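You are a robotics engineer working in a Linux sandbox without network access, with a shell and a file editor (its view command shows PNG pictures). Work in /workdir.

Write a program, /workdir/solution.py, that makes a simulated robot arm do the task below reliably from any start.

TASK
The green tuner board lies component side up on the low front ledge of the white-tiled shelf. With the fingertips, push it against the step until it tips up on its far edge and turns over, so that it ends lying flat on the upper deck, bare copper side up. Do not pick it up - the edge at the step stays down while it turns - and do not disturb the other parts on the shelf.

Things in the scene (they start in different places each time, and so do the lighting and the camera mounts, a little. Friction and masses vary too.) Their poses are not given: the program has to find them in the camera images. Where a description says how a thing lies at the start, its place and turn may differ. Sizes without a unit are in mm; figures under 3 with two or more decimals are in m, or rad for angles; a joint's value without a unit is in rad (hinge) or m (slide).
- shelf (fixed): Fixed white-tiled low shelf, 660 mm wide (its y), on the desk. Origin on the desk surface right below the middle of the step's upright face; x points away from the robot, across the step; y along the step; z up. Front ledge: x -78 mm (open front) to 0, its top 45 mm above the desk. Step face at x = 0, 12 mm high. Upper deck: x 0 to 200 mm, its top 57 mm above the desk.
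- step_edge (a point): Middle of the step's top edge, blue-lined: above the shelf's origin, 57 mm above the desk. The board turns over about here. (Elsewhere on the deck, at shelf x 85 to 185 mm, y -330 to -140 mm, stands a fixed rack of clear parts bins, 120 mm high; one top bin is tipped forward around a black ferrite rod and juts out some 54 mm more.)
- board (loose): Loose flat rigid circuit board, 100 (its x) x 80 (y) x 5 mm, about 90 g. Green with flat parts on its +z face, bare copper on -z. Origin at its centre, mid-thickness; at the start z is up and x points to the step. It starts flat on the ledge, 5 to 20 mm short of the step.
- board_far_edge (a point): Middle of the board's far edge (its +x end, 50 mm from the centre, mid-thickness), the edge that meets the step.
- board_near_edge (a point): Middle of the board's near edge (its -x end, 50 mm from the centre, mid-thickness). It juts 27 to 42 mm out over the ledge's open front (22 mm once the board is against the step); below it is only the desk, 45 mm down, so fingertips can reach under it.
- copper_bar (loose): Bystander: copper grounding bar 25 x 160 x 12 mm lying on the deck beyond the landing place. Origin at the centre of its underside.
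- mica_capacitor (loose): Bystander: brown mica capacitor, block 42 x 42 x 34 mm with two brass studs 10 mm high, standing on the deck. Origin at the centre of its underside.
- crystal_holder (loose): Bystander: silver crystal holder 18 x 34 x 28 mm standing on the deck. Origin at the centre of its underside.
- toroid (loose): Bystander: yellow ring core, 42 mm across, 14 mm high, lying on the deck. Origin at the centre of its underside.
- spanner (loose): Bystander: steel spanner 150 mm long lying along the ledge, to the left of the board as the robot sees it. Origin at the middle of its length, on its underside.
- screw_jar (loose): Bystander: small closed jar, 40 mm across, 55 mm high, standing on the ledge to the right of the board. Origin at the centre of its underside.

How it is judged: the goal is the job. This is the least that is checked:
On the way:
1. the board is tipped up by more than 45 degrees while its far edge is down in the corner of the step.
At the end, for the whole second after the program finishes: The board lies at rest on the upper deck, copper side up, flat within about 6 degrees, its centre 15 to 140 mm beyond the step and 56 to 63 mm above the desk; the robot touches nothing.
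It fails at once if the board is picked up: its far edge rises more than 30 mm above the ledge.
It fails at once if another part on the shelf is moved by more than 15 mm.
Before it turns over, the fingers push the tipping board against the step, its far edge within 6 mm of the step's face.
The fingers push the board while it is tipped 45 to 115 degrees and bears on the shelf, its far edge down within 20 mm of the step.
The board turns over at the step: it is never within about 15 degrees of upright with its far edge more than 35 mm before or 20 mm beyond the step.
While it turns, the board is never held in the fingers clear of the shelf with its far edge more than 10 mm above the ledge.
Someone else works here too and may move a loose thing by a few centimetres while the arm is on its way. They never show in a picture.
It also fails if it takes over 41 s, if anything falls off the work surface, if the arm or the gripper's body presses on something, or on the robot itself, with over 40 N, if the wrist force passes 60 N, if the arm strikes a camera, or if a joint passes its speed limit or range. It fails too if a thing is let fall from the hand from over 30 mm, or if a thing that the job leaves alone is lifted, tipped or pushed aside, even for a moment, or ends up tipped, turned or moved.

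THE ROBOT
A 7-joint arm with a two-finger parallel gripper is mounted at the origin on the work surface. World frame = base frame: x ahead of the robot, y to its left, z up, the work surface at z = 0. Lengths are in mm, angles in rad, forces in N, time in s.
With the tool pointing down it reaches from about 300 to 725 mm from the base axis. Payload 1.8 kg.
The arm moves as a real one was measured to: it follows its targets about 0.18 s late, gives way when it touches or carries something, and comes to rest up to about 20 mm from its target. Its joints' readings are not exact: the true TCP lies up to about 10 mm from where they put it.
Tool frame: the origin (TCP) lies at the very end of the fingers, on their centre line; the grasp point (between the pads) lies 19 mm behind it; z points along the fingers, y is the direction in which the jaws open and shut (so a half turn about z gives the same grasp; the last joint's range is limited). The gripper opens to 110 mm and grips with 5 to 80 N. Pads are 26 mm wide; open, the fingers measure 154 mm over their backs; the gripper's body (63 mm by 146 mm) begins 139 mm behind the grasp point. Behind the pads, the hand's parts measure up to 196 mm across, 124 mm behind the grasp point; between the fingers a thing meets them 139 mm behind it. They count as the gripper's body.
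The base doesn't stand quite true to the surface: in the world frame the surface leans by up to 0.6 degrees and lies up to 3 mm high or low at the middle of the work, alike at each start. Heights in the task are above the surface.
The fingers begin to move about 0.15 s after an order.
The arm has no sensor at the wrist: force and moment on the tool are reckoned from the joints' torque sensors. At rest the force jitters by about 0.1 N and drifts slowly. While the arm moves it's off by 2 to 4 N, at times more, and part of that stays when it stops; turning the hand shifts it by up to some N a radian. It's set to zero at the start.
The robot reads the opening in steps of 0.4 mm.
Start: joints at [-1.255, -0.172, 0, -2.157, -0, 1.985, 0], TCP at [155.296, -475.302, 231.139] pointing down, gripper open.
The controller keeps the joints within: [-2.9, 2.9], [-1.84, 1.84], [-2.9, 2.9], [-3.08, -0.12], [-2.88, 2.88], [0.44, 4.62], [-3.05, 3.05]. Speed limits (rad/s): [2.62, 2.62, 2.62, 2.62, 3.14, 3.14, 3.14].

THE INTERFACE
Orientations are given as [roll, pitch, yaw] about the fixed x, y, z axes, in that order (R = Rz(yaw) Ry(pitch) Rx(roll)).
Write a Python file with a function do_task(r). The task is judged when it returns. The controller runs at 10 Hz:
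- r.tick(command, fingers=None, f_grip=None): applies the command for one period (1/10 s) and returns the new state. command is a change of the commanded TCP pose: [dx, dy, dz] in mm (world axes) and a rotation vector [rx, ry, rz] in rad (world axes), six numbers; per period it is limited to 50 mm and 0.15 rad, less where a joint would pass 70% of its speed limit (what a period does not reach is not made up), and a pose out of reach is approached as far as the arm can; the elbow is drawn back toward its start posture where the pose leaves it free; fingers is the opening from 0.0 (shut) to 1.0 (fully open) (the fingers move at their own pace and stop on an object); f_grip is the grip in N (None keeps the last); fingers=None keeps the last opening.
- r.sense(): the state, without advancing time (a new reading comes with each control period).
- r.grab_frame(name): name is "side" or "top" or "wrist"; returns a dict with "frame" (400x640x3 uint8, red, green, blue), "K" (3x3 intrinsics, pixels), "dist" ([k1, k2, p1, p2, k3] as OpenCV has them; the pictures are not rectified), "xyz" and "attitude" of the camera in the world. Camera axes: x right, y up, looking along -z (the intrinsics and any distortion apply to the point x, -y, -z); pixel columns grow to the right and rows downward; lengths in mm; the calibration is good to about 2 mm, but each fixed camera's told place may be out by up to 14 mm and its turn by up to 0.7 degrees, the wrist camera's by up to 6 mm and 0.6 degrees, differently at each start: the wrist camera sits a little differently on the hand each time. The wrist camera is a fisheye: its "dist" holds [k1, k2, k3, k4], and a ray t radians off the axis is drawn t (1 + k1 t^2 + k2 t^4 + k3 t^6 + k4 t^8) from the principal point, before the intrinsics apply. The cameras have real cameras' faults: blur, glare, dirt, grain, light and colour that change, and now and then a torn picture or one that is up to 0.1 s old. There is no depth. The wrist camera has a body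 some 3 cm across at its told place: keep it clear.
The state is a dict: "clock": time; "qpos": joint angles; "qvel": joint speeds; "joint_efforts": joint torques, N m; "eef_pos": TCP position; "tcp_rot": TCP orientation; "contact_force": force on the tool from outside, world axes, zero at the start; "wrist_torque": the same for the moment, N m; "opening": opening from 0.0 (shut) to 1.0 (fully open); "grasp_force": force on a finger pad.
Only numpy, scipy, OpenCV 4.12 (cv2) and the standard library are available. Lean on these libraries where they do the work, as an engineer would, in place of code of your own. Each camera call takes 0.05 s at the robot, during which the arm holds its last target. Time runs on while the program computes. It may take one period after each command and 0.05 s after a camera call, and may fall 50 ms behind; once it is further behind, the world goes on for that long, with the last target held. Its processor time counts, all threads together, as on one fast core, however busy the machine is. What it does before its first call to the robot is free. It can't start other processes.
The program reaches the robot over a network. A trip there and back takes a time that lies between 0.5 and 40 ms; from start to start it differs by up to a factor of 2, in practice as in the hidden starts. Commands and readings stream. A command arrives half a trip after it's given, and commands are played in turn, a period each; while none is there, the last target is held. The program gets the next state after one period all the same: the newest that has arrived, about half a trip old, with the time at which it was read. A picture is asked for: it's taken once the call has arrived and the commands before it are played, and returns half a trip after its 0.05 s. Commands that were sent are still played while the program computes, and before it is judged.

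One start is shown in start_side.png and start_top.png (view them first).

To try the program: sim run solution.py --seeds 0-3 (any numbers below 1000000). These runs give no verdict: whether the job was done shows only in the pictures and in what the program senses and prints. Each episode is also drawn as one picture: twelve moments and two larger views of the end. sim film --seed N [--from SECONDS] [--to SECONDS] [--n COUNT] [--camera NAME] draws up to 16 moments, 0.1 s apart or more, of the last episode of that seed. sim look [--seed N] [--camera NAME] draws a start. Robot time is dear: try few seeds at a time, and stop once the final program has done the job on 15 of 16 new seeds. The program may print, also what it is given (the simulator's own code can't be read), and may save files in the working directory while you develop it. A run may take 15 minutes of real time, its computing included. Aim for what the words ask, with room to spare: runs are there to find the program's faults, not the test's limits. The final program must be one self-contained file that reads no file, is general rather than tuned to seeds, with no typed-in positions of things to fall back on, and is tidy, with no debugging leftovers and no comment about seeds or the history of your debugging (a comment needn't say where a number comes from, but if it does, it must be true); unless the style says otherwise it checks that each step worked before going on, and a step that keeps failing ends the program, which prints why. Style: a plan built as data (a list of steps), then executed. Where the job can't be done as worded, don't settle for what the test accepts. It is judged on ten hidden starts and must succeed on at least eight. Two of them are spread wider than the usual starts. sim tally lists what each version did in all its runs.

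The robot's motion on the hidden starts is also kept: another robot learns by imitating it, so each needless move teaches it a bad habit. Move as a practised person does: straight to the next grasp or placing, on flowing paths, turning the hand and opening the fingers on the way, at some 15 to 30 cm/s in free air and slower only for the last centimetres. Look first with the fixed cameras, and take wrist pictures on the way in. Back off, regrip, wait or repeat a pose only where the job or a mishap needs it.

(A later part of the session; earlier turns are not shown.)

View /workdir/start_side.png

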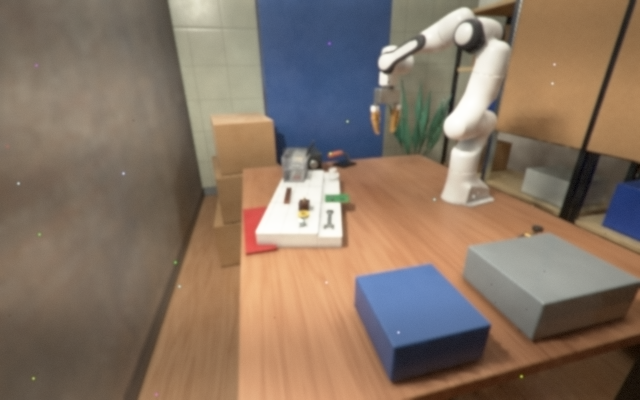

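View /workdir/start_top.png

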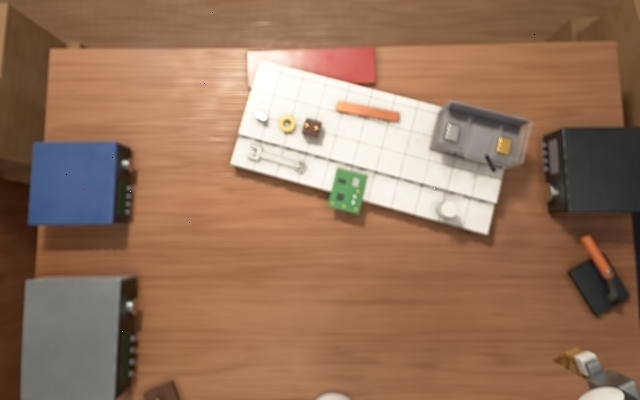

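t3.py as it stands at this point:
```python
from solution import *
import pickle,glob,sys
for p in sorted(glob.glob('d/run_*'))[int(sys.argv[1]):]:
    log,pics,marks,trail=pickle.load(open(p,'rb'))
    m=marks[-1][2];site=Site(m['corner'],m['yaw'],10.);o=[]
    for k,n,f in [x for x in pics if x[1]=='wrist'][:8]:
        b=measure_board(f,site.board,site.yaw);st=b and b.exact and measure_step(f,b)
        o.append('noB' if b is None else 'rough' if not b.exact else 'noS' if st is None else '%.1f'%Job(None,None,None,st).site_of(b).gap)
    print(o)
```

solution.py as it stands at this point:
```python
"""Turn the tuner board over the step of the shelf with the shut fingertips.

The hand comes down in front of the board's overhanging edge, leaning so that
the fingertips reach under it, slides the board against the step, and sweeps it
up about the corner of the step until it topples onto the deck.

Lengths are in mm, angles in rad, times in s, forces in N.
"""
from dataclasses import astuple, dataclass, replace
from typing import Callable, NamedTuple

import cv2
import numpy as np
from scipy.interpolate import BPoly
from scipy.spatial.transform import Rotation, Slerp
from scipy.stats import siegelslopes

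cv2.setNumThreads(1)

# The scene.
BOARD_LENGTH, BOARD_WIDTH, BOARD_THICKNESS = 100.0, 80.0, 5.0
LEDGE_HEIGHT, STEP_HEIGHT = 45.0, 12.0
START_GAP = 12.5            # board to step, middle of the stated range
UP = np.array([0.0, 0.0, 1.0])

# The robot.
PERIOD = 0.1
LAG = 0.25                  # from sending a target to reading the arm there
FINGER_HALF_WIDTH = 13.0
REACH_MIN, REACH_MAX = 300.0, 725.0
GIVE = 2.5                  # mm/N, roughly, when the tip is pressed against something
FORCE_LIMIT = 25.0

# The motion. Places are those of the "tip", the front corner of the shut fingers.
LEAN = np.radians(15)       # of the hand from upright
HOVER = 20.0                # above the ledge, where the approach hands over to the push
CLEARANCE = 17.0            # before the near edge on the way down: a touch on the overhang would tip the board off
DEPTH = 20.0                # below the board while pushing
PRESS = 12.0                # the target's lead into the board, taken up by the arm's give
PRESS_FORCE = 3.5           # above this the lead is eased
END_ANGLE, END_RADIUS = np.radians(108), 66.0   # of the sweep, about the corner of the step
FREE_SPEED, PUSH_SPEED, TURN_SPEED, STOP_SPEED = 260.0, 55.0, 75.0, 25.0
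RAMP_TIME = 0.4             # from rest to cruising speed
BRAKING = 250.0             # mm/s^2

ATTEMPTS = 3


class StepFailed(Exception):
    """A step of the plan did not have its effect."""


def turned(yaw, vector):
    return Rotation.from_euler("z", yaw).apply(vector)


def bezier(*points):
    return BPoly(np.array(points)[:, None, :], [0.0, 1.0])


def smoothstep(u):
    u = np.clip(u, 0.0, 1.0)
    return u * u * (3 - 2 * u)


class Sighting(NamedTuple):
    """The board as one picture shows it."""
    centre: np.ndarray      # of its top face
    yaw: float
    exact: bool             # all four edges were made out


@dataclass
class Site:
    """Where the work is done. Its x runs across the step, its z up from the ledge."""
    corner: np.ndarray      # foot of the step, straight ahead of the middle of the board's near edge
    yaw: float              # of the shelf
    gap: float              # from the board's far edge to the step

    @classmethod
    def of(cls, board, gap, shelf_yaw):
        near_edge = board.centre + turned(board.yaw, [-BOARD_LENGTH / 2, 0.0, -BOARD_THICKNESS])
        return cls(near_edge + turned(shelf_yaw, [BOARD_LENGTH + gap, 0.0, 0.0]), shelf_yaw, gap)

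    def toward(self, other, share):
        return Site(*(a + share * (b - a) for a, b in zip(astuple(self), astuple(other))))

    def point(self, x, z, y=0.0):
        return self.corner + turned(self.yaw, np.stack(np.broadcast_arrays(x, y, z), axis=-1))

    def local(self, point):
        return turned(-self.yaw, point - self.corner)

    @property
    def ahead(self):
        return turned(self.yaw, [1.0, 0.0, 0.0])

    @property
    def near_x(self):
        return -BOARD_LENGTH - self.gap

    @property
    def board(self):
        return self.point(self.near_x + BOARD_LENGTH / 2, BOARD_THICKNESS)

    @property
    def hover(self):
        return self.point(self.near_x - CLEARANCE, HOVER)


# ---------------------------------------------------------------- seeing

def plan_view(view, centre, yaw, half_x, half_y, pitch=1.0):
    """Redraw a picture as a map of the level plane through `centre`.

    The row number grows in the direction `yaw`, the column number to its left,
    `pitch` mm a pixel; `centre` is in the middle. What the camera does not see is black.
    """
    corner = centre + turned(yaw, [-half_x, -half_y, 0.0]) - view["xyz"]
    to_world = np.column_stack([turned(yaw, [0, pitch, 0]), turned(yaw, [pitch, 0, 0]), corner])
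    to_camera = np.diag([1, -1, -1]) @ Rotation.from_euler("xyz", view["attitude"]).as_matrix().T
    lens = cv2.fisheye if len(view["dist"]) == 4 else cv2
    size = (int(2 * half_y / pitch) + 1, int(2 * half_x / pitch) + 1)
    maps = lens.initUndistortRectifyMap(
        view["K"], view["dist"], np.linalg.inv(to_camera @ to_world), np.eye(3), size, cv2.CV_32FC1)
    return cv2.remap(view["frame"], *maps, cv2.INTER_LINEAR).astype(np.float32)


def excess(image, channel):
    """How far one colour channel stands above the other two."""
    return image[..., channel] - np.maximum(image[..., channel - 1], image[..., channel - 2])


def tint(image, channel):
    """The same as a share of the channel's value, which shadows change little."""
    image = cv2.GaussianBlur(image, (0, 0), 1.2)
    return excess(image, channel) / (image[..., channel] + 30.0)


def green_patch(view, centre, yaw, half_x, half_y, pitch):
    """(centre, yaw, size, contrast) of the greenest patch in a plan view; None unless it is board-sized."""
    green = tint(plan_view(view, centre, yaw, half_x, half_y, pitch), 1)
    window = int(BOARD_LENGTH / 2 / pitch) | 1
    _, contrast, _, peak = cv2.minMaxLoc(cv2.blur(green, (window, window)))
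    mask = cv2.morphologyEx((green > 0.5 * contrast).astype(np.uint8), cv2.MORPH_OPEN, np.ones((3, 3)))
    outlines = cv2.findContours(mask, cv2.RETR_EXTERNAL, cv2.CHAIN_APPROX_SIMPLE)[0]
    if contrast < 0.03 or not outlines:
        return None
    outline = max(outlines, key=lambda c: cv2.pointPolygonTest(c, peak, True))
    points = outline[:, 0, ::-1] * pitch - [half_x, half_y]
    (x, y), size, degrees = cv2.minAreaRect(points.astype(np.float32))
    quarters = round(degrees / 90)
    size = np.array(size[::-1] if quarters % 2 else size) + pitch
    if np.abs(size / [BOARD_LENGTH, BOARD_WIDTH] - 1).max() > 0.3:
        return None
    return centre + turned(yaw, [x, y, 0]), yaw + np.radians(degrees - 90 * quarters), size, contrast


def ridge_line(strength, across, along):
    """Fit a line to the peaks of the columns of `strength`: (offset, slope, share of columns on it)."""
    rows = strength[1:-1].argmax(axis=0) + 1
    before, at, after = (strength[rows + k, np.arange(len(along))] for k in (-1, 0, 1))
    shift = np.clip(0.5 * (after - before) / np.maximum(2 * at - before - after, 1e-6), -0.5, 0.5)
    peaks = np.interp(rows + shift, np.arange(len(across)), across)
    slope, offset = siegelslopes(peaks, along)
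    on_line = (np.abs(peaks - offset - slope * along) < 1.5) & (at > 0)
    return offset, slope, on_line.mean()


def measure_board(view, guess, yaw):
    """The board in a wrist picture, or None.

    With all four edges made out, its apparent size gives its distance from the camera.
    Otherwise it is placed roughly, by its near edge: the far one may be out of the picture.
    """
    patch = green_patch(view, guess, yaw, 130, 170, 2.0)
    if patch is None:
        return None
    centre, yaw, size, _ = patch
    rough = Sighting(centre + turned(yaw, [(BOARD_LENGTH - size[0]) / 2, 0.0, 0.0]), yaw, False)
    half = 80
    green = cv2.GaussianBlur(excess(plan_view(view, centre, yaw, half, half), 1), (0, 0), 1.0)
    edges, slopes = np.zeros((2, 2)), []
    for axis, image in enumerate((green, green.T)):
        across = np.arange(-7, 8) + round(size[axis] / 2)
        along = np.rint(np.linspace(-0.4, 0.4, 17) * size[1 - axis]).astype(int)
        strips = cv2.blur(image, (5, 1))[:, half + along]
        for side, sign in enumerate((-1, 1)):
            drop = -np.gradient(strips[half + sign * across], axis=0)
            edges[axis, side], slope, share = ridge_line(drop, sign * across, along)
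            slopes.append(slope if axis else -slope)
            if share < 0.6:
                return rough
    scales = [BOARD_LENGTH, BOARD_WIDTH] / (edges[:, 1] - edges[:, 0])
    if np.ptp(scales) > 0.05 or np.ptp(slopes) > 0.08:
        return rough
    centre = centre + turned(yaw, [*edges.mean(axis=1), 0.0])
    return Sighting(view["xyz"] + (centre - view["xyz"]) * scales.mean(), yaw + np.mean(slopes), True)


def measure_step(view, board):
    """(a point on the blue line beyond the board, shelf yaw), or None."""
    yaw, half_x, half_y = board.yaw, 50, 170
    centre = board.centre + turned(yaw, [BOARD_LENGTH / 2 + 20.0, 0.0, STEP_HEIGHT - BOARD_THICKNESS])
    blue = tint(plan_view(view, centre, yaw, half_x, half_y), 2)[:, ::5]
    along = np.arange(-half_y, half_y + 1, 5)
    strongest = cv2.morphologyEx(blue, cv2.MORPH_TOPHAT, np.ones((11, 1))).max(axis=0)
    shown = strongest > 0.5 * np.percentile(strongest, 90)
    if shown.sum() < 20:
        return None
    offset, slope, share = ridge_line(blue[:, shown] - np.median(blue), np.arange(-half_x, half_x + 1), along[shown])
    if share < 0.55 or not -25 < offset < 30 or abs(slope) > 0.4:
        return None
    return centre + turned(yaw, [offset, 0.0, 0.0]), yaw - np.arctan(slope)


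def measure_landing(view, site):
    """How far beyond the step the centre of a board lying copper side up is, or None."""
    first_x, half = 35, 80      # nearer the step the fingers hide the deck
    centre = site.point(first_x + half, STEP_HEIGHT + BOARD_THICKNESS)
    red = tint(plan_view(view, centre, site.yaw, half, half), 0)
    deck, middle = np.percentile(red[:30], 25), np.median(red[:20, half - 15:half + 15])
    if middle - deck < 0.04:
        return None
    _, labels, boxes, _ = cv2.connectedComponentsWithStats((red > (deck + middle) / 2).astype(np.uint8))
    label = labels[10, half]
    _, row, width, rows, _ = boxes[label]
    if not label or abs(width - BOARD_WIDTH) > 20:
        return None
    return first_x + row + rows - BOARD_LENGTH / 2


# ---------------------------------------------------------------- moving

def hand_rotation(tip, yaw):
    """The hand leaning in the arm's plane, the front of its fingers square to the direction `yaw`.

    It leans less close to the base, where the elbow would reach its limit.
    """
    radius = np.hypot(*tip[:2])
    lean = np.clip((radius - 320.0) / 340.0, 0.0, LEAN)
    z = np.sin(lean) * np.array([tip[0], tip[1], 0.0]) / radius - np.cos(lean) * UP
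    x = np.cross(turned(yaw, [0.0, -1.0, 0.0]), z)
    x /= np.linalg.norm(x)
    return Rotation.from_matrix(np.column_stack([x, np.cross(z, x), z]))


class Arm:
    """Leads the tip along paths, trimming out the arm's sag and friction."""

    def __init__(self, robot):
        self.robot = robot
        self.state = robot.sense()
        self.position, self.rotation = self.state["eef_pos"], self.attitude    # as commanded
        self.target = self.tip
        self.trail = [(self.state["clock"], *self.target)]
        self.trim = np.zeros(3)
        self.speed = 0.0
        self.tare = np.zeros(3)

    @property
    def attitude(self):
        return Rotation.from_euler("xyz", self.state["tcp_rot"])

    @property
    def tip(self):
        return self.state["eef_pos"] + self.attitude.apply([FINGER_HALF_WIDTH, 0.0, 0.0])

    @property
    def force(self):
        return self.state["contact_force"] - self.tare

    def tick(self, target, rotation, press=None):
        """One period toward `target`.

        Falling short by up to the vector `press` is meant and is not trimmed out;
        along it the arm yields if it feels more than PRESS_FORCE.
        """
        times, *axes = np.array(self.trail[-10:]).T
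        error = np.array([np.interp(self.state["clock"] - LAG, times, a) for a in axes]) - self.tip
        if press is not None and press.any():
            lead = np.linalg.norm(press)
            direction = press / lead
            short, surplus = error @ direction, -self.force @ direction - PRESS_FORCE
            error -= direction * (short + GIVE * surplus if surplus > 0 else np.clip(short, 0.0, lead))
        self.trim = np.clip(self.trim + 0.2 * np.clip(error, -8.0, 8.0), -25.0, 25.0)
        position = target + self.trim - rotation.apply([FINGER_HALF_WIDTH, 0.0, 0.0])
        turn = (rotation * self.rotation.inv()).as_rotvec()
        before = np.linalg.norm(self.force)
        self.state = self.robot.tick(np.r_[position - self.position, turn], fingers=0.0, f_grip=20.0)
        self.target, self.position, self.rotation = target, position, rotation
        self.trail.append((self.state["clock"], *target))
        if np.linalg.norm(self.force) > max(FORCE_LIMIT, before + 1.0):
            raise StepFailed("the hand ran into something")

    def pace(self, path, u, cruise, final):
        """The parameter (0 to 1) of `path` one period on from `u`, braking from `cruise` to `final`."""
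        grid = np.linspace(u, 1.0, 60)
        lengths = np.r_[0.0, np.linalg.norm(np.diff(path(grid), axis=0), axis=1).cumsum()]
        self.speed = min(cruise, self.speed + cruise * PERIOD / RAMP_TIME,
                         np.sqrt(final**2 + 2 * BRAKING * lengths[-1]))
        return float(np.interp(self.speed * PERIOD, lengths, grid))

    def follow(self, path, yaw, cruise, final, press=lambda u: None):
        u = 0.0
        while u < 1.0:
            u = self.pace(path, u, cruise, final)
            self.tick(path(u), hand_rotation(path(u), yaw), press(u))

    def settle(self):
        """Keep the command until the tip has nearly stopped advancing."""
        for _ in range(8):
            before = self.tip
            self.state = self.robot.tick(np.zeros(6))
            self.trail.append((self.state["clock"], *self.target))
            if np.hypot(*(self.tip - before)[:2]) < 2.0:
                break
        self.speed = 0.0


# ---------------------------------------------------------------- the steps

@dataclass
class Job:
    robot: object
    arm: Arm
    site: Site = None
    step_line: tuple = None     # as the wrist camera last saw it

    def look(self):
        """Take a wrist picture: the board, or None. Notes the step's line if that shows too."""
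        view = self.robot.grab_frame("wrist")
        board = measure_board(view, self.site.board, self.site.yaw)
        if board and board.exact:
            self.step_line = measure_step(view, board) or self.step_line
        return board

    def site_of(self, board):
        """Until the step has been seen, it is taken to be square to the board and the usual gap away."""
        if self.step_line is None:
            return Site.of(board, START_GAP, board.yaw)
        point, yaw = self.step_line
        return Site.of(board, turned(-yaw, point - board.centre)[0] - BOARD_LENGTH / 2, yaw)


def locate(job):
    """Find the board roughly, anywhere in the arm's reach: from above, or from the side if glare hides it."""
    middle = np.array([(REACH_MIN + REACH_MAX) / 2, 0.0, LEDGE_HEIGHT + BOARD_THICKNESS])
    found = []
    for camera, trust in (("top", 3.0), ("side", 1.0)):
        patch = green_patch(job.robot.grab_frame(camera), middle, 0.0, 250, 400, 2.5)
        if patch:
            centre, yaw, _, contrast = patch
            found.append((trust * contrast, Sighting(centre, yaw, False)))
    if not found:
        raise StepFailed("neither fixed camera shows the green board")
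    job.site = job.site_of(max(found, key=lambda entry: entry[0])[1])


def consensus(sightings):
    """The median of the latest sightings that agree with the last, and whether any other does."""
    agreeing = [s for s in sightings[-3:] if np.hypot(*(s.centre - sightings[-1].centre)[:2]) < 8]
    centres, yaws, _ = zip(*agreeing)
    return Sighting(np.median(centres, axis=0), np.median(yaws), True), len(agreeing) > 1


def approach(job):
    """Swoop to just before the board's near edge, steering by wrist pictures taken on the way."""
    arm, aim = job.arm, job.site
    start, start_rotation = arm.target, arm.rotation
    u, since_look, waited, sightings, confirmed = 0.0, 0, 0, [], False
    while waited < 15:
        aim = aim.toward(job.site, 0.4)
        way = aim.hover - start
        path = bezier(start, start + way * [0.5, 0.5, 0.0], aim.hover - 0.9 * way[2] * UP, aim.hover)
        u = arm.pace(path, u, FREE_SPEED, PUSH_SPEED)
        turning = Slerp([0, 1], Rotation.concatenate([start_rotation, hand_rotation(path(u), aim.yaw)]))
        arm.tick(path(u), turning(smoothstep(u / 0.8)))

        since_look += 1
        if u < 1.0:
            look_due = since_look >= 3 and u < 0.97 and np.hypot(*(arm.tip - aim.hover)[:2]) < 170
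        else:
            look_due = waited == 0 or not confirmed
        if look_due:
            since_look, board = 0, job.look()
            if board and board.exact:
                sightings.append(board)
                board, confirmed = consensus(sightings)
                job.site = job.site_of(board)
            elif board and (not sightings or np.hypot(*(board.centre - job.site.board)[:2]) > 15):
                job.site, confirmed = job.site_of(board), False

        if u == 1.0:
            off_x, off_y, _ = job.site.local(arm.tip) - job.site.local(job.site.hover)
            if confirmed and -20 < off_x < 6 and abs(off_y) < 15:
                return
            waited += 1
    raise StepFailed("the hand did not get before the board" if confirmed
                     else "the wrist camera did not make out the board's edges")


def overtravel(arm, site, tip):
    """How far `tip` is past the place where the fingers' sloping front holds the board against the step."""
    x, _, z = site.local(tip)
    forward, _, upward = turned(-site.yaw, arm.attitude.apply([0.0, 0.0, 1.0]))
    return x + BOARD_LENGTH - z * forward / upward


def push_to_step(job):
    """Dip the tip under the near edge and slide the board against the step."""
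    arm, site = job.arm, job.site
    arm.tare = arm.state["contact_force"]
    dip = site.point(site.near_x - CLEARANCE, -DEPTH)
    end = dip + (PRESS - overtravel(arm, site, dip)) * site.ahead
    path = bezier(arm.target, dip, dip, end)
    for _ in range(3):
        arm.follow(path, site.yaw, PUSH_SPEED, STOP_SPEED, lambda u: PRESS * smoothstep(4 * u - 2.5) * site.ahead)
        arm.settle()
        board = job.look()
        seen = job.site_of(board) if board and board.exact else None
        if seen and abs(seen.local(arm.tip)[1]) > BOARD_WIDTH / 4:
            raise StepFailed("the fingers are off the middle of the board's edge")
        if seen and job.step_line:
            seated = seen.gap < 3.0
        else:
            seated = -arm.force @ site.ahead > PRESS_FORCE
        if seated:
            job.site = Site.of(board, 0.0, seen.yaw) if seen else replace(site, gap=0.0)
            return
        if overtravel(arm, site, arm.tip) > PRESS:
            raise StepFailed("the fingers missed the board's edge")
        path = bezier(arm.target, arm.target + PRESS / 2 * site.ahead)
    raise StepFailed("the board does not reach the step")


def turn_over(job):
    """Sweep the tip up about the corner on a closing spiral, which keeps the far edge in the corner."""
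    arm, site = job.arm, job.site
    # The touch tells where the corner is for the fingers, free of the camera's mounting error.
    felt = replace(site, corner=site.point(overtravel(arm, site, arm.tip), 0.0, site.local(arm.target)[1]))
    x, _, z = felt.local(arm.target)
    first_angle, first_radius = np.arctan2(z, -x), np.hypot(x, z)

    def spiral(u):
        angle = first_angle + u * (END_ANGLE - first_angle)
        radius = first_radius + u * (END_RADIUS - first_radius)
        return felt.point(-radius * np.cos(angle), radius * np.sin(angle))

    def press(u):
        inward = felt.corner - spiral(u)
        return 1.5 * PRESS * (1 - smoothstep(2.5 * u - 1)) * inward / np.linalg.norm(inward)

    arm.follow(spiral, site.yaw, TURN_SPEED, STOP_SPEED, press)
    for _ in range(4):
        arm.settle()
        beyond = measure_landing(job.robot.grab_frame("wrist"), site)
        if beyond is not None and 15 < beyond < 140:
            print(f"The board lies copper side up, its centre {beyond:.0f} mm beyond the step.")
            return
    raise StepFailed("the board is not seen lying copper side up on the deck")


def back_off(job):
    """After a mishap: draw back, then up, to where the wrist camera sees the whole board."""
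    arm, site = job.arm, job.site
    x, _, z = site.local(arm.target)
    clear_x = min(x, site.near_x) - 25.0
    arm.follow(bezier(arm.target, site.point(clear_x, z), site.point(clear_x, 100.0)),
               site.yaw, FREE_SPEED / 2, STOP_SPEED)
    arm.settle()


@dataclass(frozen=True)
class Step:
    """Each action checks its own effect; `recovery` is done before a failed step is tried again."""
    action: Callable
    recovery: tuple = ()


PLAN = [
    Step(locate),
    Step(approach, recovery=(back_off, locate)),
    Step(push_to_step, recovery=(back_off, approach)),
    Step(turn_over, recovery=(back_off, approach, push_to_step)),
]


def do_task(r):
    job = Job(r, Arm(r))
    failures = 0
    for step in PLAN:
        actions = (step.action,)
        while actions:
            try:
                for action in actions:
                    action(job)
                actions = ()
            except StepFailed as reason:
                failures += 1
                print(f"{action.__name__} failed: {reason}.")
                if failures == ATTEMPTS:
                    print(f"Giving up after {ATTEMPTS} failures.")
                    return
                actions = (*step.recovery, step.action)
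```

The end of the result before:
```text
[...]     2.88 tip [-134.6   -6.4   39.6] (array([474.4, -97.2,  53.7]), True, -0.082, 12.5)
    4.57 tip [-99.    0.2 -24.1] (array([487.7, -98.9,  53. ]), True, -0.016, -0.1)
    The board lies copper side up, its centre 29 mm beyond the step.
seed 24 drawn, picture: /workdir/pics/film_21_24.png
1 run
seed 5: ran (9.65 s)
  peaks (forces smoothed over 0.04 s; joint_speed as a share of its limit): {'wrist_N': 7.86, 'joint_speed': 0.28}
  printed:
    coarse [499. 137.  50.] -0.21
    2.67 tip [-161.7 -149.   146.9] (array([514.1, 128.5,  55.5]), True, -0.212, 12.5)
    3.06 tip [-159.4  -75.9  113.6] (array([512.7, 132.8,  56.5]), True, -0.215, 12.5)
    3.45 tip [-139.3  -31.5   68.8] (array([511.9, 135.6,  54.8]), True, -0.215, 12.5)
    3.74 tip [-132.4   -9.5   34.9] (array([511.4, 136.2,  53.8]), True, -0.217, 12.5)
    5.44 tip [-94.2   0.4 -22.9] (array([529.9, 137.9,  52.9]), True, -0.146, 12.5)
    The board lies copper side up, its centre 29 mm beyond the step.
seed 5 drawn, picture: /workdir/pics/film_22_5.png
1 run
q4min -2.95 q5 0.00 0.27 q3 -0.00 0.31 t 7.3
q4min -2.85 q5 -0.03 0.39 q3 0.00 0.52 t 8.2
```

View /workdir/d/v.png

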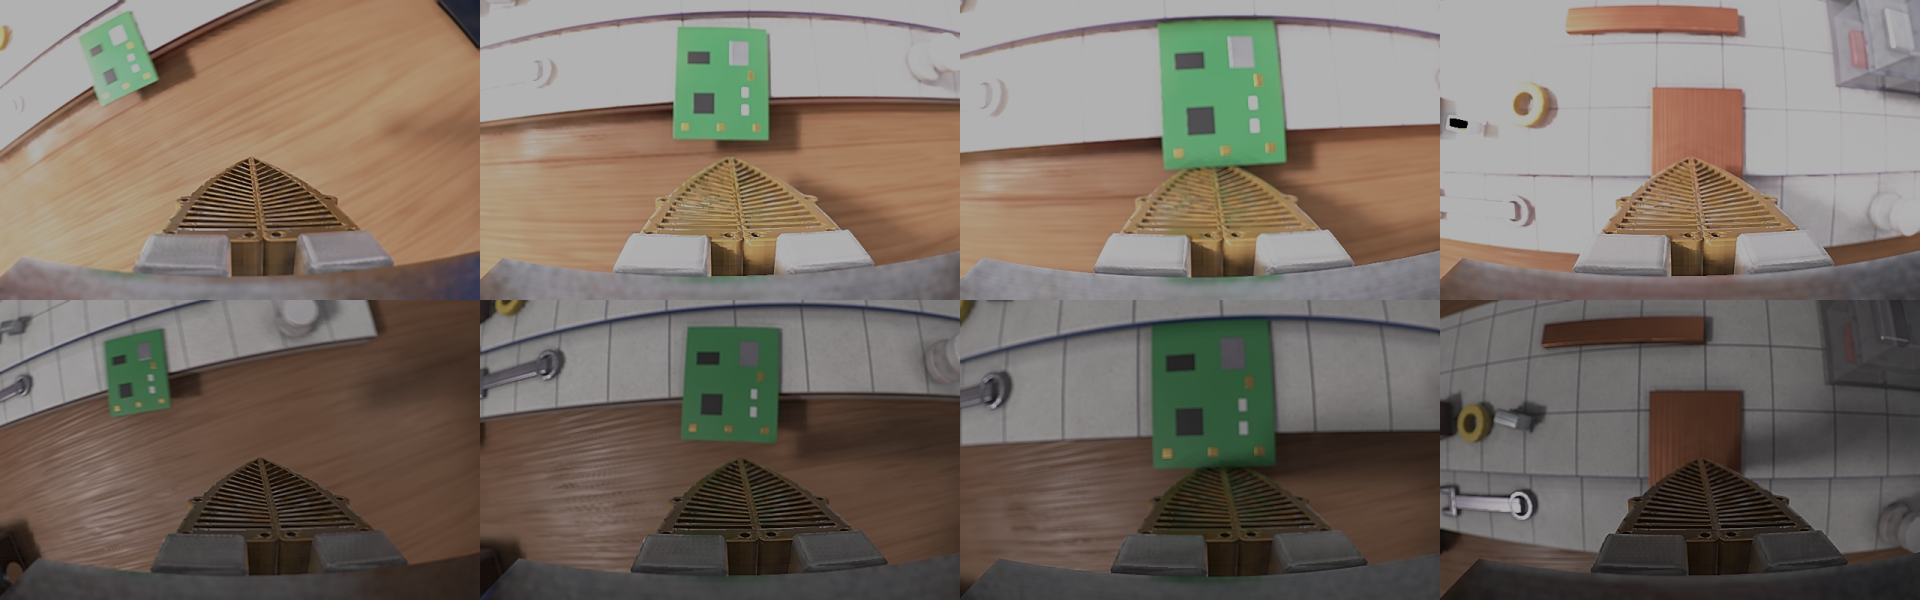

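```bash
cd /workdir; cat > t5.py <<'E'
from solution import *
import pickle,glob
log,pics,marks,trail=pickle.load(open(sorted(glob.glob('d/run_*'))[-2],'rb'))
m=marks[-1][2];site=Site(m['corner'],m['yaw'],10.);rows=[]
for k,n,f in [x for x in pics if x[1]=='wrist'][:5]:
    b=measure_board(f,site.board,site.yaw)
    c=b.centre+turned(b.yaw,[70,0,7]);im=plan_view(f,c,b.yaw,50,170)
    t=tint(im,2);g=cv2.GaussianBlur(im,(0,0),1.2);t2=(g[...,2]-g[...,:2].mean(2))/(g[...,2]+30)
    rows.append(np.hstack([im[...,::-1]]+[np.repeat(np.clip(128+1000*x,0,255)[...,None],3,2) for x in(t,t2)]))
cv2.imwrite('d/v.png',cv2.resize(np.vstack(rows),None,fx=1.7,fy=1.7))
E
python3 t5.py
```

View /workdir/d/v.png

```text
[ WARN:0@1.695] global loadsave.cpp:1063 imwrite_ Unsupported depth image for selected encoder is fallbacked to CV_8U.
```

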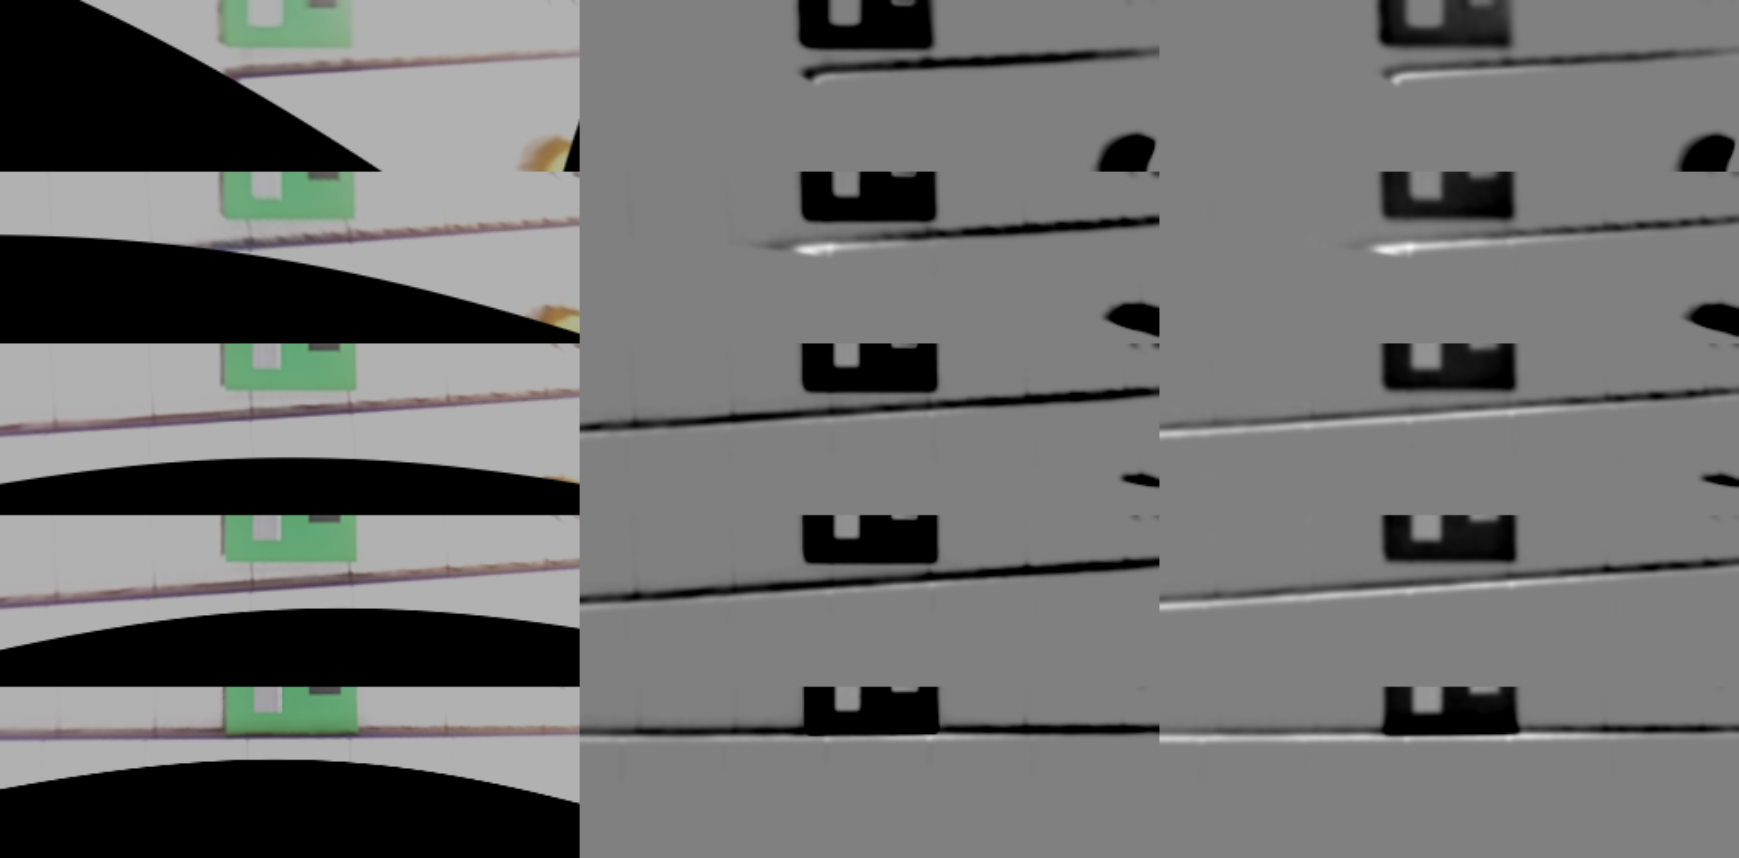

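```bash
cd /workdir; python3 - <<'E'
s=open('solution.py').read()
def rep(a,b):
    global s
    assert s.count(a)==1,(s.count(a),a); s=s.replace(a,b)
rep('''    blue = tint(plan_view(view, centre, yaw, half_x, half_y), 2)[:, ::5]
    along = np.arange(-half_y, half_y + 1, 5)
    strongest = cv2.morphologyEx(blue, cv2.MORPH_TOPHAT, np.ones((11, 1))).max(axis=0)
    shown = strongest > 0.5 * np.percentile(strongest, 90)
''','''    along = np.arange(-half_y, half_y + 1, 5)
    along = along[np.abs(along) > BOARD_WIDTH / 2 + 3]
    image = cv2.GaussianBlur(plan_view(view, centre, yaw, half_x, half_y), (0, 0), 1.2)[:, along + half_y]
    blue = image @ np.float32([-0.5, -0.5, 1.0]) / (image[..., 2] + 30.0)
    blue -= np.median(blue)
    shown = blue.max(axis=0) > 0.4 * np.percentile(blue.max(axis=0), 90)
''')
rep("if shown.sum() < 20:","if shown.sum() < 18:")
rep("ridge_line(blue[:, shown] - np.median(blue), ","ridge_line(blue[:, shown], ")
rep("if share < 0.55 or","if share < 0.7 or")
open('solution.py','w').write(s)
E
python3 t3.py 0; cat solution.py; awk 'length>120' solution.py
```

```text
['10.0', '10.3', '10.3', '10.0', '9.9', '-1.7', 'noB']
['16.2', '16.0', '15.8', '15.5', '-1.3', 'noB']
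['7.1', '7.0', '6.8', '6.6', '0.5', 'noB']
['noS', 'noS', '13.8', '11.8', '12.0', '12.1', '-0.3', 'noB']
['15.8', '16.0', '16.1', '15.7', '-1.7', 'noB']
['noS', 'noS', '12.2', '11.9', '-0.6', 'noB']
['14.2', '14.3', '14.3', '14.4', '-1.5', 'noB']
['9.2', '8.6', '8.8', '8.7', '-1.8', 'noB']
['11.8', '11.8', '11.7', '11.7', '-1.5', 'noB']
['16.7', '16.8', '16.7', 'noB', 'noB', 'noB', 'noB', 'noB']
['9.7', '10.0', '9.4', '9.3', 'rough', 'rough', '9.6', '9.3']
['16.8', '16.7', '16.6', '16.6', '16.6', '16.6', '16.6', '16.6']
['noS', 'noS', 'noS', 'noS', 'rough', 'rough', 'rough', 'rough']
['noS', 'noS', '12.2', '12.3', '-0.8', 'noB']
['16.7', '16.5', '16.4', '16.3', '-1.8', 'noB']
"""Turn the tuner board over the step of the shelf with the shut fingertips.

The hand comes down in front of the board's overhanging edge, leaning so that
the fingertips reach under it, slides the board against the step, and sweeps it
up about the corner of the step until it topples onto the deck.

Lengths are in mm, angles in rad, times in s, forces in N.
"""
from dataclasses import astuple, dataclass, replace
from typing import Callable, NamedTuple

import cv2
import numpy as np
from scipy.interpolate import BPoly
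from scipy.spatial.transform import Rotation, Slerp
from scipy.stats import siegelslopes

cv2.setNumThreads(1)

# The scene.
BOARD_LENGTH, BOARD_WIDTH, BOARD_THICKNESS = 100.0, 80.0, 5.0
LEDGE_HEIGHT, STEP_HEIGHT = 45.0, 12.0
START_GAP = 12.5            # board to step, middle of the stated range
UP = np.array([0.0, 0.0, 1.0])

# The robot.
PERIOD = 0.1
LAG = 0.25                  # from sending a target to reading the arm there
FINGER_HALF_WIDTH = 13.0
REACH_MIN, REACH_MAX = 300.0, 725.0
GIVE = 2.5                  # mm/N, roughly, when the tip is pressed against something
FORCE_LIMIT = 25.0

# The motion. Places are those of the "tip", the front corner of the shut fingers.
LEAN = np.radians(15)       # of the hand from upright
HOVER = 20.0                # above the ledge, where the approach hands over to the push
CLEARANCE = 17.0            # before the near edge on the way down: a touch on the overhang would tip the board off
DEPTH = 20.0                # below the board while pushing
PRESS = 12.0                # the target's lead into the board, taken up by the arm's give
PRESS_FORCE = 3.5           # above this the lead is eased
END_ANGLE, END_RADIUS = np.radians(108), 66.0   # of the sweep, about the corner of the step
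FREE_SPEED, PUSH_SPEED, TURN_SPEED, STOP_SPEED = 260.0, 55.0, 75.0, 25.0
RAMP_TIME = 0.4             # from rest to cruising speed
BRAKING = 250.0             # mm/s^2

ATTEMPTS = 3


class StepFailed(Exception):
    """A step of the plan did not have its effect."""


def turned(yaw, vector):
    return Rotation.from_euler("z", yaw).apply(vector)


def bezier(*points):
    return BPoly(np.array(points)[:, None, :], [0.0, 1.0])


def smoothstep(u):
    u = np.clip(u, 0.0, 1.0)
    return u * u * (3 - 2 * u)


class Sighting(NamedTuple):
    """The board as one picture shows it."""
    centre: np.ndarray      # of its top face
    yaw: float
    exact: bool             # all four edges were made out


@dataclass
class Site:
    """Where the work is done. Its x runs across the step, its z up from the ledge."""
    corner: np.ndarray      # foot of the step, straight ahead of the middle of the board's near edge
    yaw: float              # of the shelf
    gap: float              # from the board's far edge to the step

    @classmethod
    def of(cls, board, gap, shelf_yaw):
        near_edge = board.centre + turned(board.yaw, [-BOARD_LENGTH / 2, 0.0, -BOARD_THICKNESS])
        return cls(near_edge + turned(shelf_yaw, [BOARD_LENGTH + gap, 0.0, 0.0]), shelf_yaw, gap)

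    def toward(self, other, share):
        return Site(*(a + share * (b - a) for a, b in zip(astuple(self), astuple(other))))

    def point(self, x, z, y=0.0):
        return self.corner + turned(self.yaw, np.stack(np.broadcast_arrays(x, y, z), axis=-1))

    def local(self, point):
        return turned(-self.yaw, point - self.corner)

    @property
    def ahead(self):
        return turned(self.yaw, [1.0, 0.0, 0.0])

    @property
    def near_x(self):
        return -BOARD_LENGTH - self.gap

    @property
    def board(self):
        return self.point(self.near_x + BOARD_LENGTH / 2, BOARD_THICKNESS)

    @property
    def hover(self):
        return self.point(self.near_x - CLEARANCE, HOVER)


# ---------------------------------------------------------------- seeing

def plan_view(view, centre, yaw, half_x, half_y, pitch=1.0):
    """Redraw a picture as a map of the level plane through `centre`.

    The row number grows in the direction `yaw`, the column number to its left,
    `pitch` mm a pixel; `centre` is in the middle. What the camera does not see is black.
    """
    corner = centre + turned(yaw, [-half_x, -half_y, 0.0]) - view["xyz"]
    to_world = np.column_stack([turned(yaw, [0, pitch, 0]), turned(yaw, [pitch, 0, 0]), corner])
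    to_camera = np.diag([1, -1, -1]) @ Rotation.from_euler("xyz", view["attitude"]).as_matrix().T
    lens = cv2.fisheye if len(view["dist"]) == 4 else cv2
    size = (int(2 * half_y / pitch) + 1, int(2 * half_x / pitch) + 1)
    maps = lens.initUndistortRectifyMap(
        view["K"], view["dist"], np.linalg.inv(to_camera @ to_world), np.eye(3), size, cv2.CV_32FC1)
    return cv2.remap(view["frame"], *maps, cv2.INTER_LINEAR).astype(np.float32)


def excess(image, channel):
    """How far one colour channel stands above the other two."""
    return image[..., channel] - np.maximum(image[..., channel - 1], image[..., channel - 2])


def tint(image, channel):
    """The same as a share of the channel's value, which shadows change little."""
    image = cv2.GaussianBlur(image, (0, 0), 1.2)
    return excess(image, channel) / (image[..., channel] + 30.0)


def green_patch(view, centre, yaw, half_x, half_y, pitch):
    """(centre, yaw, size, contrast) of the greenest patch in a plan view; None unless it is board-sized."""
    green = tint(plan_view(view, centre, yaw, half_x, half_y, pitch), 1)
    window = int(BOARD_LENGTH / 2 / pitch) | 1
    _, contrast, _, peak = cv2.minMaxLoc(cv2.blur(green, (window, window)))
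    mask = cv2.morphologyEx((green > 0.5 * contrast).astype(np.uint8), cv2.MORPH_OPEN, np.ones((3, 3)))
    outlines = cv2.findContours(mask, cv2.RETR_EXTERNAL, cv2.CHAIN_APPROX_SIMPLE)[0]
    if contrast < 0.03 or not outlines:
        return None
    outline = max(outlines, key=lambda c: cv2.pointPolygonTest(c, peak, True))
    points = outline[:, 0, ::-1] * pitch - [half_x, half_y]
    (x, y), size, degrees = cv2.minAreaRect(points.astype(np.float32))
    quarters = round(degrees / 90)
    size = np.array(size[::-1] if quarters % 2 else size) + pitch
    if np.abs(size / [BOARD_LENGTH, BOARD_WIDTH] - 1).max() > 0.3:
        return None
    return centre + turned(yaw, [x, y, 0]), yaw + np.radians(degrees - 90 * quarters), size, contrast


def ridge_line(strength, across, along):
    """Fit a line to the peaks of the columns of `strength`: (offset, slope, share of columns on it)."""
    rows = strength[1:-1].argmax(axis=0) + 1
    before, at, after = (strength[rows + k, np.arange(len(along))] for k in (-1, 0, 1))
    shift = np.clip(0.5 * (after - before) / np.maximum(2 * at - before - after, 1e-6), -0.5, 0.5)
    peaks = np.interp(rows + shift, np.arange(len(across)), across)
    slope, offset = siegelslopes(peaks, along)
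    on_line = (np.abs(peaks - offset - slope * along) < 1.5) & (at > 0)
    return offset, slope, on_line.mean()


def measure_board(view, guess, yaw):
    """The board in a wrist picture, or None.

    With all four edges made out, its apparent size gives its distance from the camera.
    Otherwise it is placed roughly, by its near edge: the far one may be out of the picture.
    """
    patch = green_patch(view, guess, yaw, 130, 170, 2.0)
    if patch is None:
        return None
    centre, yaw, size, _ = patch
    rough = Sighting(centre + turned(yaw, [(BOARD_LENGTH - size[0]) / 2, 0.0, 0.0]), yaw, False)
    half = 80
    green = cv2.GaussianBlur(excess(plan_view(view, centre, yaw, half, half), 1), (0, 0), 1.0)
    edges, slopes = np.zeros((2, 2)), []
    for axis, image in enumerate((green, green.T)):
        across = np.arange(-7, 8) + round(size[axis] / 2)
        along = np.rint(np.linspace(-0.4, 0.4, 17) * size[1 - axis]).astype(int)
        strips = cv2.blur(image, (5, 1))[:, half + along]
        for side, sign in enumerate((-1, 1)):
            drop = -np.gradient(strips[half + sign * across], axis=0)
            edges[axis, side], slope, share = ridge_line(drop, sign * across, along)
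            slopes.append(slope if axis else -slope)
            if share < 0.6:
                return rough
    scales = [BOARD_LENGTH, BOARD_WIDTH] / (edges[:, 1] - edges[:, 0])
    if np.ptp(scales) > 0.05 or np.ptp(slopes) > 0.08:
        return rough
    centre = centre + turned(yaw, [*edges.mean(axis=1), 0.0])
    return Sighting(view["xyz"] + (centre - view["xyz"]) * scales.mean(), yaw + np.mean(slopes), True)


def measure_step(view, board):
    """(a point on the blue line beyond the board, shelf yaw), or None."""
    yaw, half_x, half_y = board.yaw, 50, 170
    centre = board.centre + turned(yaw, [BOARD_LENGTH / 2 + 20.0, 0.0, STEP_HEIGHT - BOARD_THICKNESS])
    along = np.arange(-half_y, half_y + 1, 5)
    along = along[np.abs(along) > BOARD_WIDTH / 2 + 3]
    image = cv2.GaussianBlur(plan_view(view, centre, yaw, half_x, half_y), (0, 0), 1.2)[:, along + half_y]
    blue = image @ np.float32([-0.5, -0.5, 1.0]) / (image[..., 2] + 30.0)
    blue -= np.median(blue)
    shown = blue.max(axis=0) > 0.4 * np.percentile(blue.max(axis=0), 90)
    if shown.sum() < 18:
        return None
    offset, slope, share = ridge_line(blue[:, shown], np.arange(-half_x, half_x + 1), along[shown])
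    if share < 0.7 or not -25 < offset < 30 or abs(slope) > 0.4:
        return None
    return centre + turned(yaw, [offset, 0.0, 0.0]), yaw - np.arctan(slope)


def measure_landing(view, site):
    """How far beyond the step the centre of a board lying copper side up is, or None."""
    first_x, half = 35, 80      # nearer the step the fingers hide the deck
    centre = site.point(first_x + half, STEP_HEIGHT + BOARD_THICKNESS)
    red = tint(plan_view(view, centre, site.yaw, half, half), 0)
    deck, middle = np.percentile(red[:30], 25), np.median(red[:20, half - 15:half + 15])
    if middle - deck < 0.04:
        return None
    _, labels, boxes, _ = cv2.connectedComponentsWithStats((red > (deck + middle) / 2).astype(np.uint8))
    label = labels[10, half]
    _, row, width, rows, _ = boxes[label]
    if not label or abs(width - BOARD_WIDTH) > 20:
        return None
    return first_x + row + rows - BOARD_LENGTH / 2


# ---------------------------------------------------------------- moving

def hand_rotation(tip, yaw):
    """The hand leaning in the arm's plane, the front of its fingers square to the direction `yaw`.

    It leans less close to the base, where the elbow would reach its limit.
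    """
    radius = np.hypot(*tip[:2])
    lean = np.clip((radius - 320.0) / 340.0, 0.0, LEAN)
    z = np.sin(lean) * np.array([tip[0], tip[1], 0.0]) / radius - np.cos(lean) * UP
    x = np.cross(turned(yaw, [0.0, -1.0, 0.0]), z)
    x /= np.linalg.norm(x)
    return Rotation.from_matrix(np.column_stack([x, np.cross(z, x), z]))


class Arm:
    """Leads the tip along paths, trimming out the arm's sag and friction."""

    def __init__(self, robot):
        self.robot = robot
        self.state = robot.sense()
        self.position, self.rotation = self.state["eef_pos"], self.attitude    # as commanded
        self.target = self.tip
        self.trail = [(self.state["clock"], *self.target)]
        self.trim = np.zeros(3)
        self.speed = 0.0
        self.tare = np.zeros(3)

    @property
    def attitude(self):
        return Rotation.from_euler("xyz", self.state["tcp_rot"])

    @property
    def tip(self):
        return self.state["eef_pos"] + self.attitude.apply([FINGER_HALF_WIDTH, 0.0, 0.0])

    @property
    def force(self):
        return self.state["contact_force"] - self.tare

    def tick(self, target, rotation, press=None):
        """One period toward `target`.

        Falling short by up to the vector `press` is meant and is not trimmed out;
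        along it the arm yields if it feels more than PRESS_FORCE.
        """
        times, *axes = np.array(self.trail[-10:]).T
        error = np.array([np.interp(self.state["clock"] - LAG, times, a) for a in axes]) - self.tip
        if press is not None and press.any():
            lead = np.linalg.norm(press)
            direction = press / lead
            short, surplus = error @ direction, -self.force @ direction - PRESS_FORCE
            error -= direction * (short + GIVE * surplus if surplus > 0 else np.clip(short, 0.0, lead))
        self.trim = np.clip(self.trim + 0.2 * np.clip(error, -8.0, 8.0), -25.0, 25.0)
        position = target + self.trim - rotation.apply([FINGER_HALF_WIDTH, 0.0, 0.0])
        turn = (rotation * self.rotation.inv()).as_rotvec()
        before = np.linalg.norm(self.force)
        self.state = self.robot.tick(np.r_[position - self.position, turn], fingers=0.0, f_grip=20.0)
        self.target, self.position, self.rotation = target, position, rotation
        self.trail.append((self.state["clock"], *target))
        if np.linalg.norm(self.force) > max(FORCE_LIMIT, before + 1.0):
            raise StepFailed("the hand ran into something")

    def pace(self, path, u, cruise, final):
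        """The parameter (0 to 1) of `path` one period on from `u`, braking from `cruise` to `final`."""
        grid = np.linspace(u, 1.0, 60)
        lengths = np.r_[0.0, np.linalg.norm(np.diff(path(grid), axis=0), axis=1).cumsum()]
        self.speed = min(cruise, self.speed + cruise * PERIOD / RAMP_TIME,
                         np.sqrt(final**2 + 2 * BRAKING * lengths[-1]))
        return float(np.interp(self.speed * PERIOD, lengths, grid))

    def follow(self, path, yaw, cruise, final, press=lambda u: None):
        u = 0.0
        while u < 1.0:
            u = self.pace(path, u, cruise, final)
            self.tick(path(u), hand_rotation(path(u), yaw), press(u))

    def settle(self):
        """Keep the command until the tip has nearly stopped advancing."""
        for _ in range(8):
            before = self.tip
            self.state = self.robot.tick(np.zeros(6))
            self.trail.append((self.state["clock"], *self.target))
            if np.hypot(*(self.tip - before)[:2]) < 2.0:
                break
        self.speed = 0.0


# ---------------------------------------------------------------- the steps

@dataclass
class Job:
    robot: object
    arm: Arm
    site: Site = None
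    step_line: tuple = None     # as the wrist camera last saw it

    def look(self):
        """Take a wrist picture: the board, or None. Notes the step's line if that shows too."""
        view = self.robot.grab_frame("wrist")
        board = measure_board(view, self.site.board, self.site.yaw)
        if board and board.exact:
            self.step_line = measure_step(view, board) or self.step_line
        return board

    def site_of(self, board):
        """Until the step has been seen, it is taken to be square to the board and the usual gap away."""
        if self.step_line is None:
            return Site.of(board, START_GAP, board.yaw)
        point, yaw = self.step_line
        return Site.of(board, turned(-yaw, point - board.centre)[0] - BOARD_LENGTH / 2, yaw)


def locate(job):
    """Find the board roughly, anywhere in the arm's reach: from above, or from the side if glare hides it."""
    middle = np.array([(REACH_MIN + REACH_MAX) / 2, 0.0, LEDGE_HEIGHT + BOARD_THICKNESS])
    found = []
    for camera, trust in (("top", 3.0), ("side", 1.0)):
        patch = green_patch(job.robot.grab_frame(camera), middle, 0.0, 250, 400, 2.5)
        if patch:
            centre, yaw, _, contrast = patch
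            found.append((trust * contrast, Sighting(centre, yaw, False)))
    if not found:
        raise StepFailed("neither fixed camera shows the green board")
    job.site = job.site_of(max(found, key=lambda entry: entry[0])[1])


def consensus(sightings):
    """The median of the latest sightings that agree with the last, and whether any other does."""
    agreeing = [s for s in sightings[-3:] if np.hypot(*(s.centre - sightings[-1].centre)[:2]) < 8]
    centres, yaws, _ = zip(*agreeing)
    return Sighting(np.median(centres, axis=0), np.median(yaws), True), len(agreeing) > 1


def approach(job):
    """Swoop to just before the board's near edge, steering by wrist pictures taken on the way."""
    arm, aim = job.arm, job.site
    start, start_rotation = arm.target, arm.rotation
    u, since_look, waited, sightings, confirmed = 0.0, 0, 0, [], False
    while waited < 15:
        aim = aim.toward(job.site, 0.4)
        way = aim.hover - start
        path = bezier(start, start + way * [0.5, 0.5, 0.0], aim.hover - 0.9 * way[2] * UP, aim.hover)
        u = arm.pace(path, u, FREE_SPEED, PUSH_SPEED)
        turning = Slerp([0, 1], Rotation.concatenate([start_rotation, hand_rotation(path(u), aim.yaw)]))
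        arm.tick(path(u), turning(smoothstep(u / 0.8)))

        since_look += 1
        if u < 1.0:
            look_due = since_look >= 3 and u < 0.97 and np.hypot(*(arm.tip - aim.hover)[:2]) < 170
        else:
            look_due = waited == 0 or not confirmed
        if look_due:
            since_look, board = 0, job.look()
            if board and board.exact:
                sightings.append(board)
                board, confirmed = consensus(sightings)
                job.site = job.site_of(board)
            elif board and (not sightings or np.hypot(*(board.centre - job.site.board)[:2]) > 15):
                job.site, confirmed = job.site_of(board), False

        if u == 1.0:
            off_x, off_y, _ = job.site.local(arm.tip) - job.site.local(job.site.hover)
            if confirmed and -20 < off_x < 6 and abs(off_y) < 15:
                return
            waited += 1
    raise StepFailed("the hand did not get before the board" if confirmed
                     else "the wrist camera did not make out the board's edges")


def overtravel(arm, site, tip):
    """How far `tip` is past the place where the fingers' sloping front holds the board against the step."""
    x, _, z = site.local(tip)
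    forward, _, upward = turned(-site.yaw, arm.attitude.apply([0.0, 0.0, 1.0]))
    return x + BOARD_LENGTH - z * forward / upward


def push_to_step(job):
    """Dip the tip under the near edge and slide the board against the step."""
    arm, site = job.arm, job.site
    arm.tare = arm.state["contact_force"]
    dip = site.point(site.near_x - CLEARANCE, -DEPTH)
    end = dip + (PRESS - overtravel(arm, site, dip)) * site.ahead
    path = bezier(arm.target, dip, dip, end)
    for _ in range(3):
        arm.follow(path, site.yaw, PUSH_SPEED, STOP_SPEED, lambda u: PRESS * smoothstep(4 * u - 2.5) * site.ahead)
        arm.settle()
        board = job.look()
        seen = job.site_of(board) if board and board.exact else None
        if seen and abs(seen.local(arm.tip)[1]) > BOARD_WIDTH / 4:
            raise StepFailed("the fingers are off the middle of the board's edge")
        if seen and job.step_line:
            seated = seen.gap < 3.0
        else:
            seated = -arm.force @ site.ahead > PRESS_FORCE
        if seated:
            job.site = Site.of(board, 0.0, seen.yaw) if seen else replace(site, gap=0.0)
            return
        if overtravel(arm, site, arm.tip) > PRESS:
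            raise StepFailed("the fingers missed the board's edge")
        path = bezier(arm.target, arm.target + PRESS / 2 * site.ahead)
    raise StepFailed("the board does not reach the step")


def turn_over(job):
    """Sweep the tip up about the corner on a closing spiral, which keeps the far edge in the corner."""
    arm, site = job.arm, job.site
    # The touch tells where the corner is for the fingers, free of the camera's mounting error.
    felt = replace(site, corner=site.point(overtravel(arm, site, arm.tip), 0.0, site.local(arm.target)[1]))
    x, _, z = felt.local(arm.target)
    first_angle, first_radius = np.arctan2(z, -x), np.hypot(x, z)

    def spiral(u):
        angle = first_angle + u * (END_ANGLE - first_angle)
        radius = first_radius + u * (END_RADIUS - first_radius)
        return felt.point(-radius * np.cos(angle), radius * np.sin(angle))

    def press(u):
        inward = felt.corner - spiral(u)
        return 1.5 * PRESS * (1 - smoothstep(2.5 * u - 1)) * inward / np.linalg.norm(inward)

    arm.follow(spiral, site.yaw, TURN_SPEED, STOP_SPEED, press)
    for _ in range(4):
        arm.settle()
        beyond = measure_landing(job.robot.grab_frame("wrist"), site)
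        if beyond is not None and 15 < beyond < 140:
            print(f"The board lies copper side up, its centre {beyond:.0f} mm beyond the step.")
            return
    raise StepFailed("the board is not seen lying copper side up on the deck")


def back_off(job):
    """After a mishap: draw back, then up, to where the wrist camera sees the whole board."""
    arm, site = job.arm, job.site
    x, _, z = site.local(arm.target)
    clear_x = min(x, site.near_x) - 25.0
    arm.follow(bezier(arm.target, site.point(clear_x, z), site.point(clear_x, 100.0)),
               site.yaw, FREE_SPEED / 2, STOP_SPEED)
    arm.settle()


@dataclass(frozen=True)
class Step:
    """Each action checks its own effect; `recovery` is done before a failed step is tried again."""
    action: Callable
    recovery: tuple = ()


PLAN = [
    Step(locate),
    Step(approach, recovery=(back_off, locate)),
    Step(push_to_step, recovery=(back_off, approach)),
    Step(turn_over, recovery=(back_off, approach, push_to_step)),
]


def do_task(r):
    job = Job(r, Arm(r))
    failures = 0
    for step in PLAN:
        actions = (step.action,)
        while actions:
            try:
                for action in actions:
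                    action(job)
                actions = ()
            except StepFailed as reason:
                failures += 1
                print(f"{action.__name__} failed: {reason}.")
                if failures == ATTEMPTS:
                    print(f"Giving up after {ATTEMPTS} failures.")
                    return
                actions = (*step.recovery, step.action)
```

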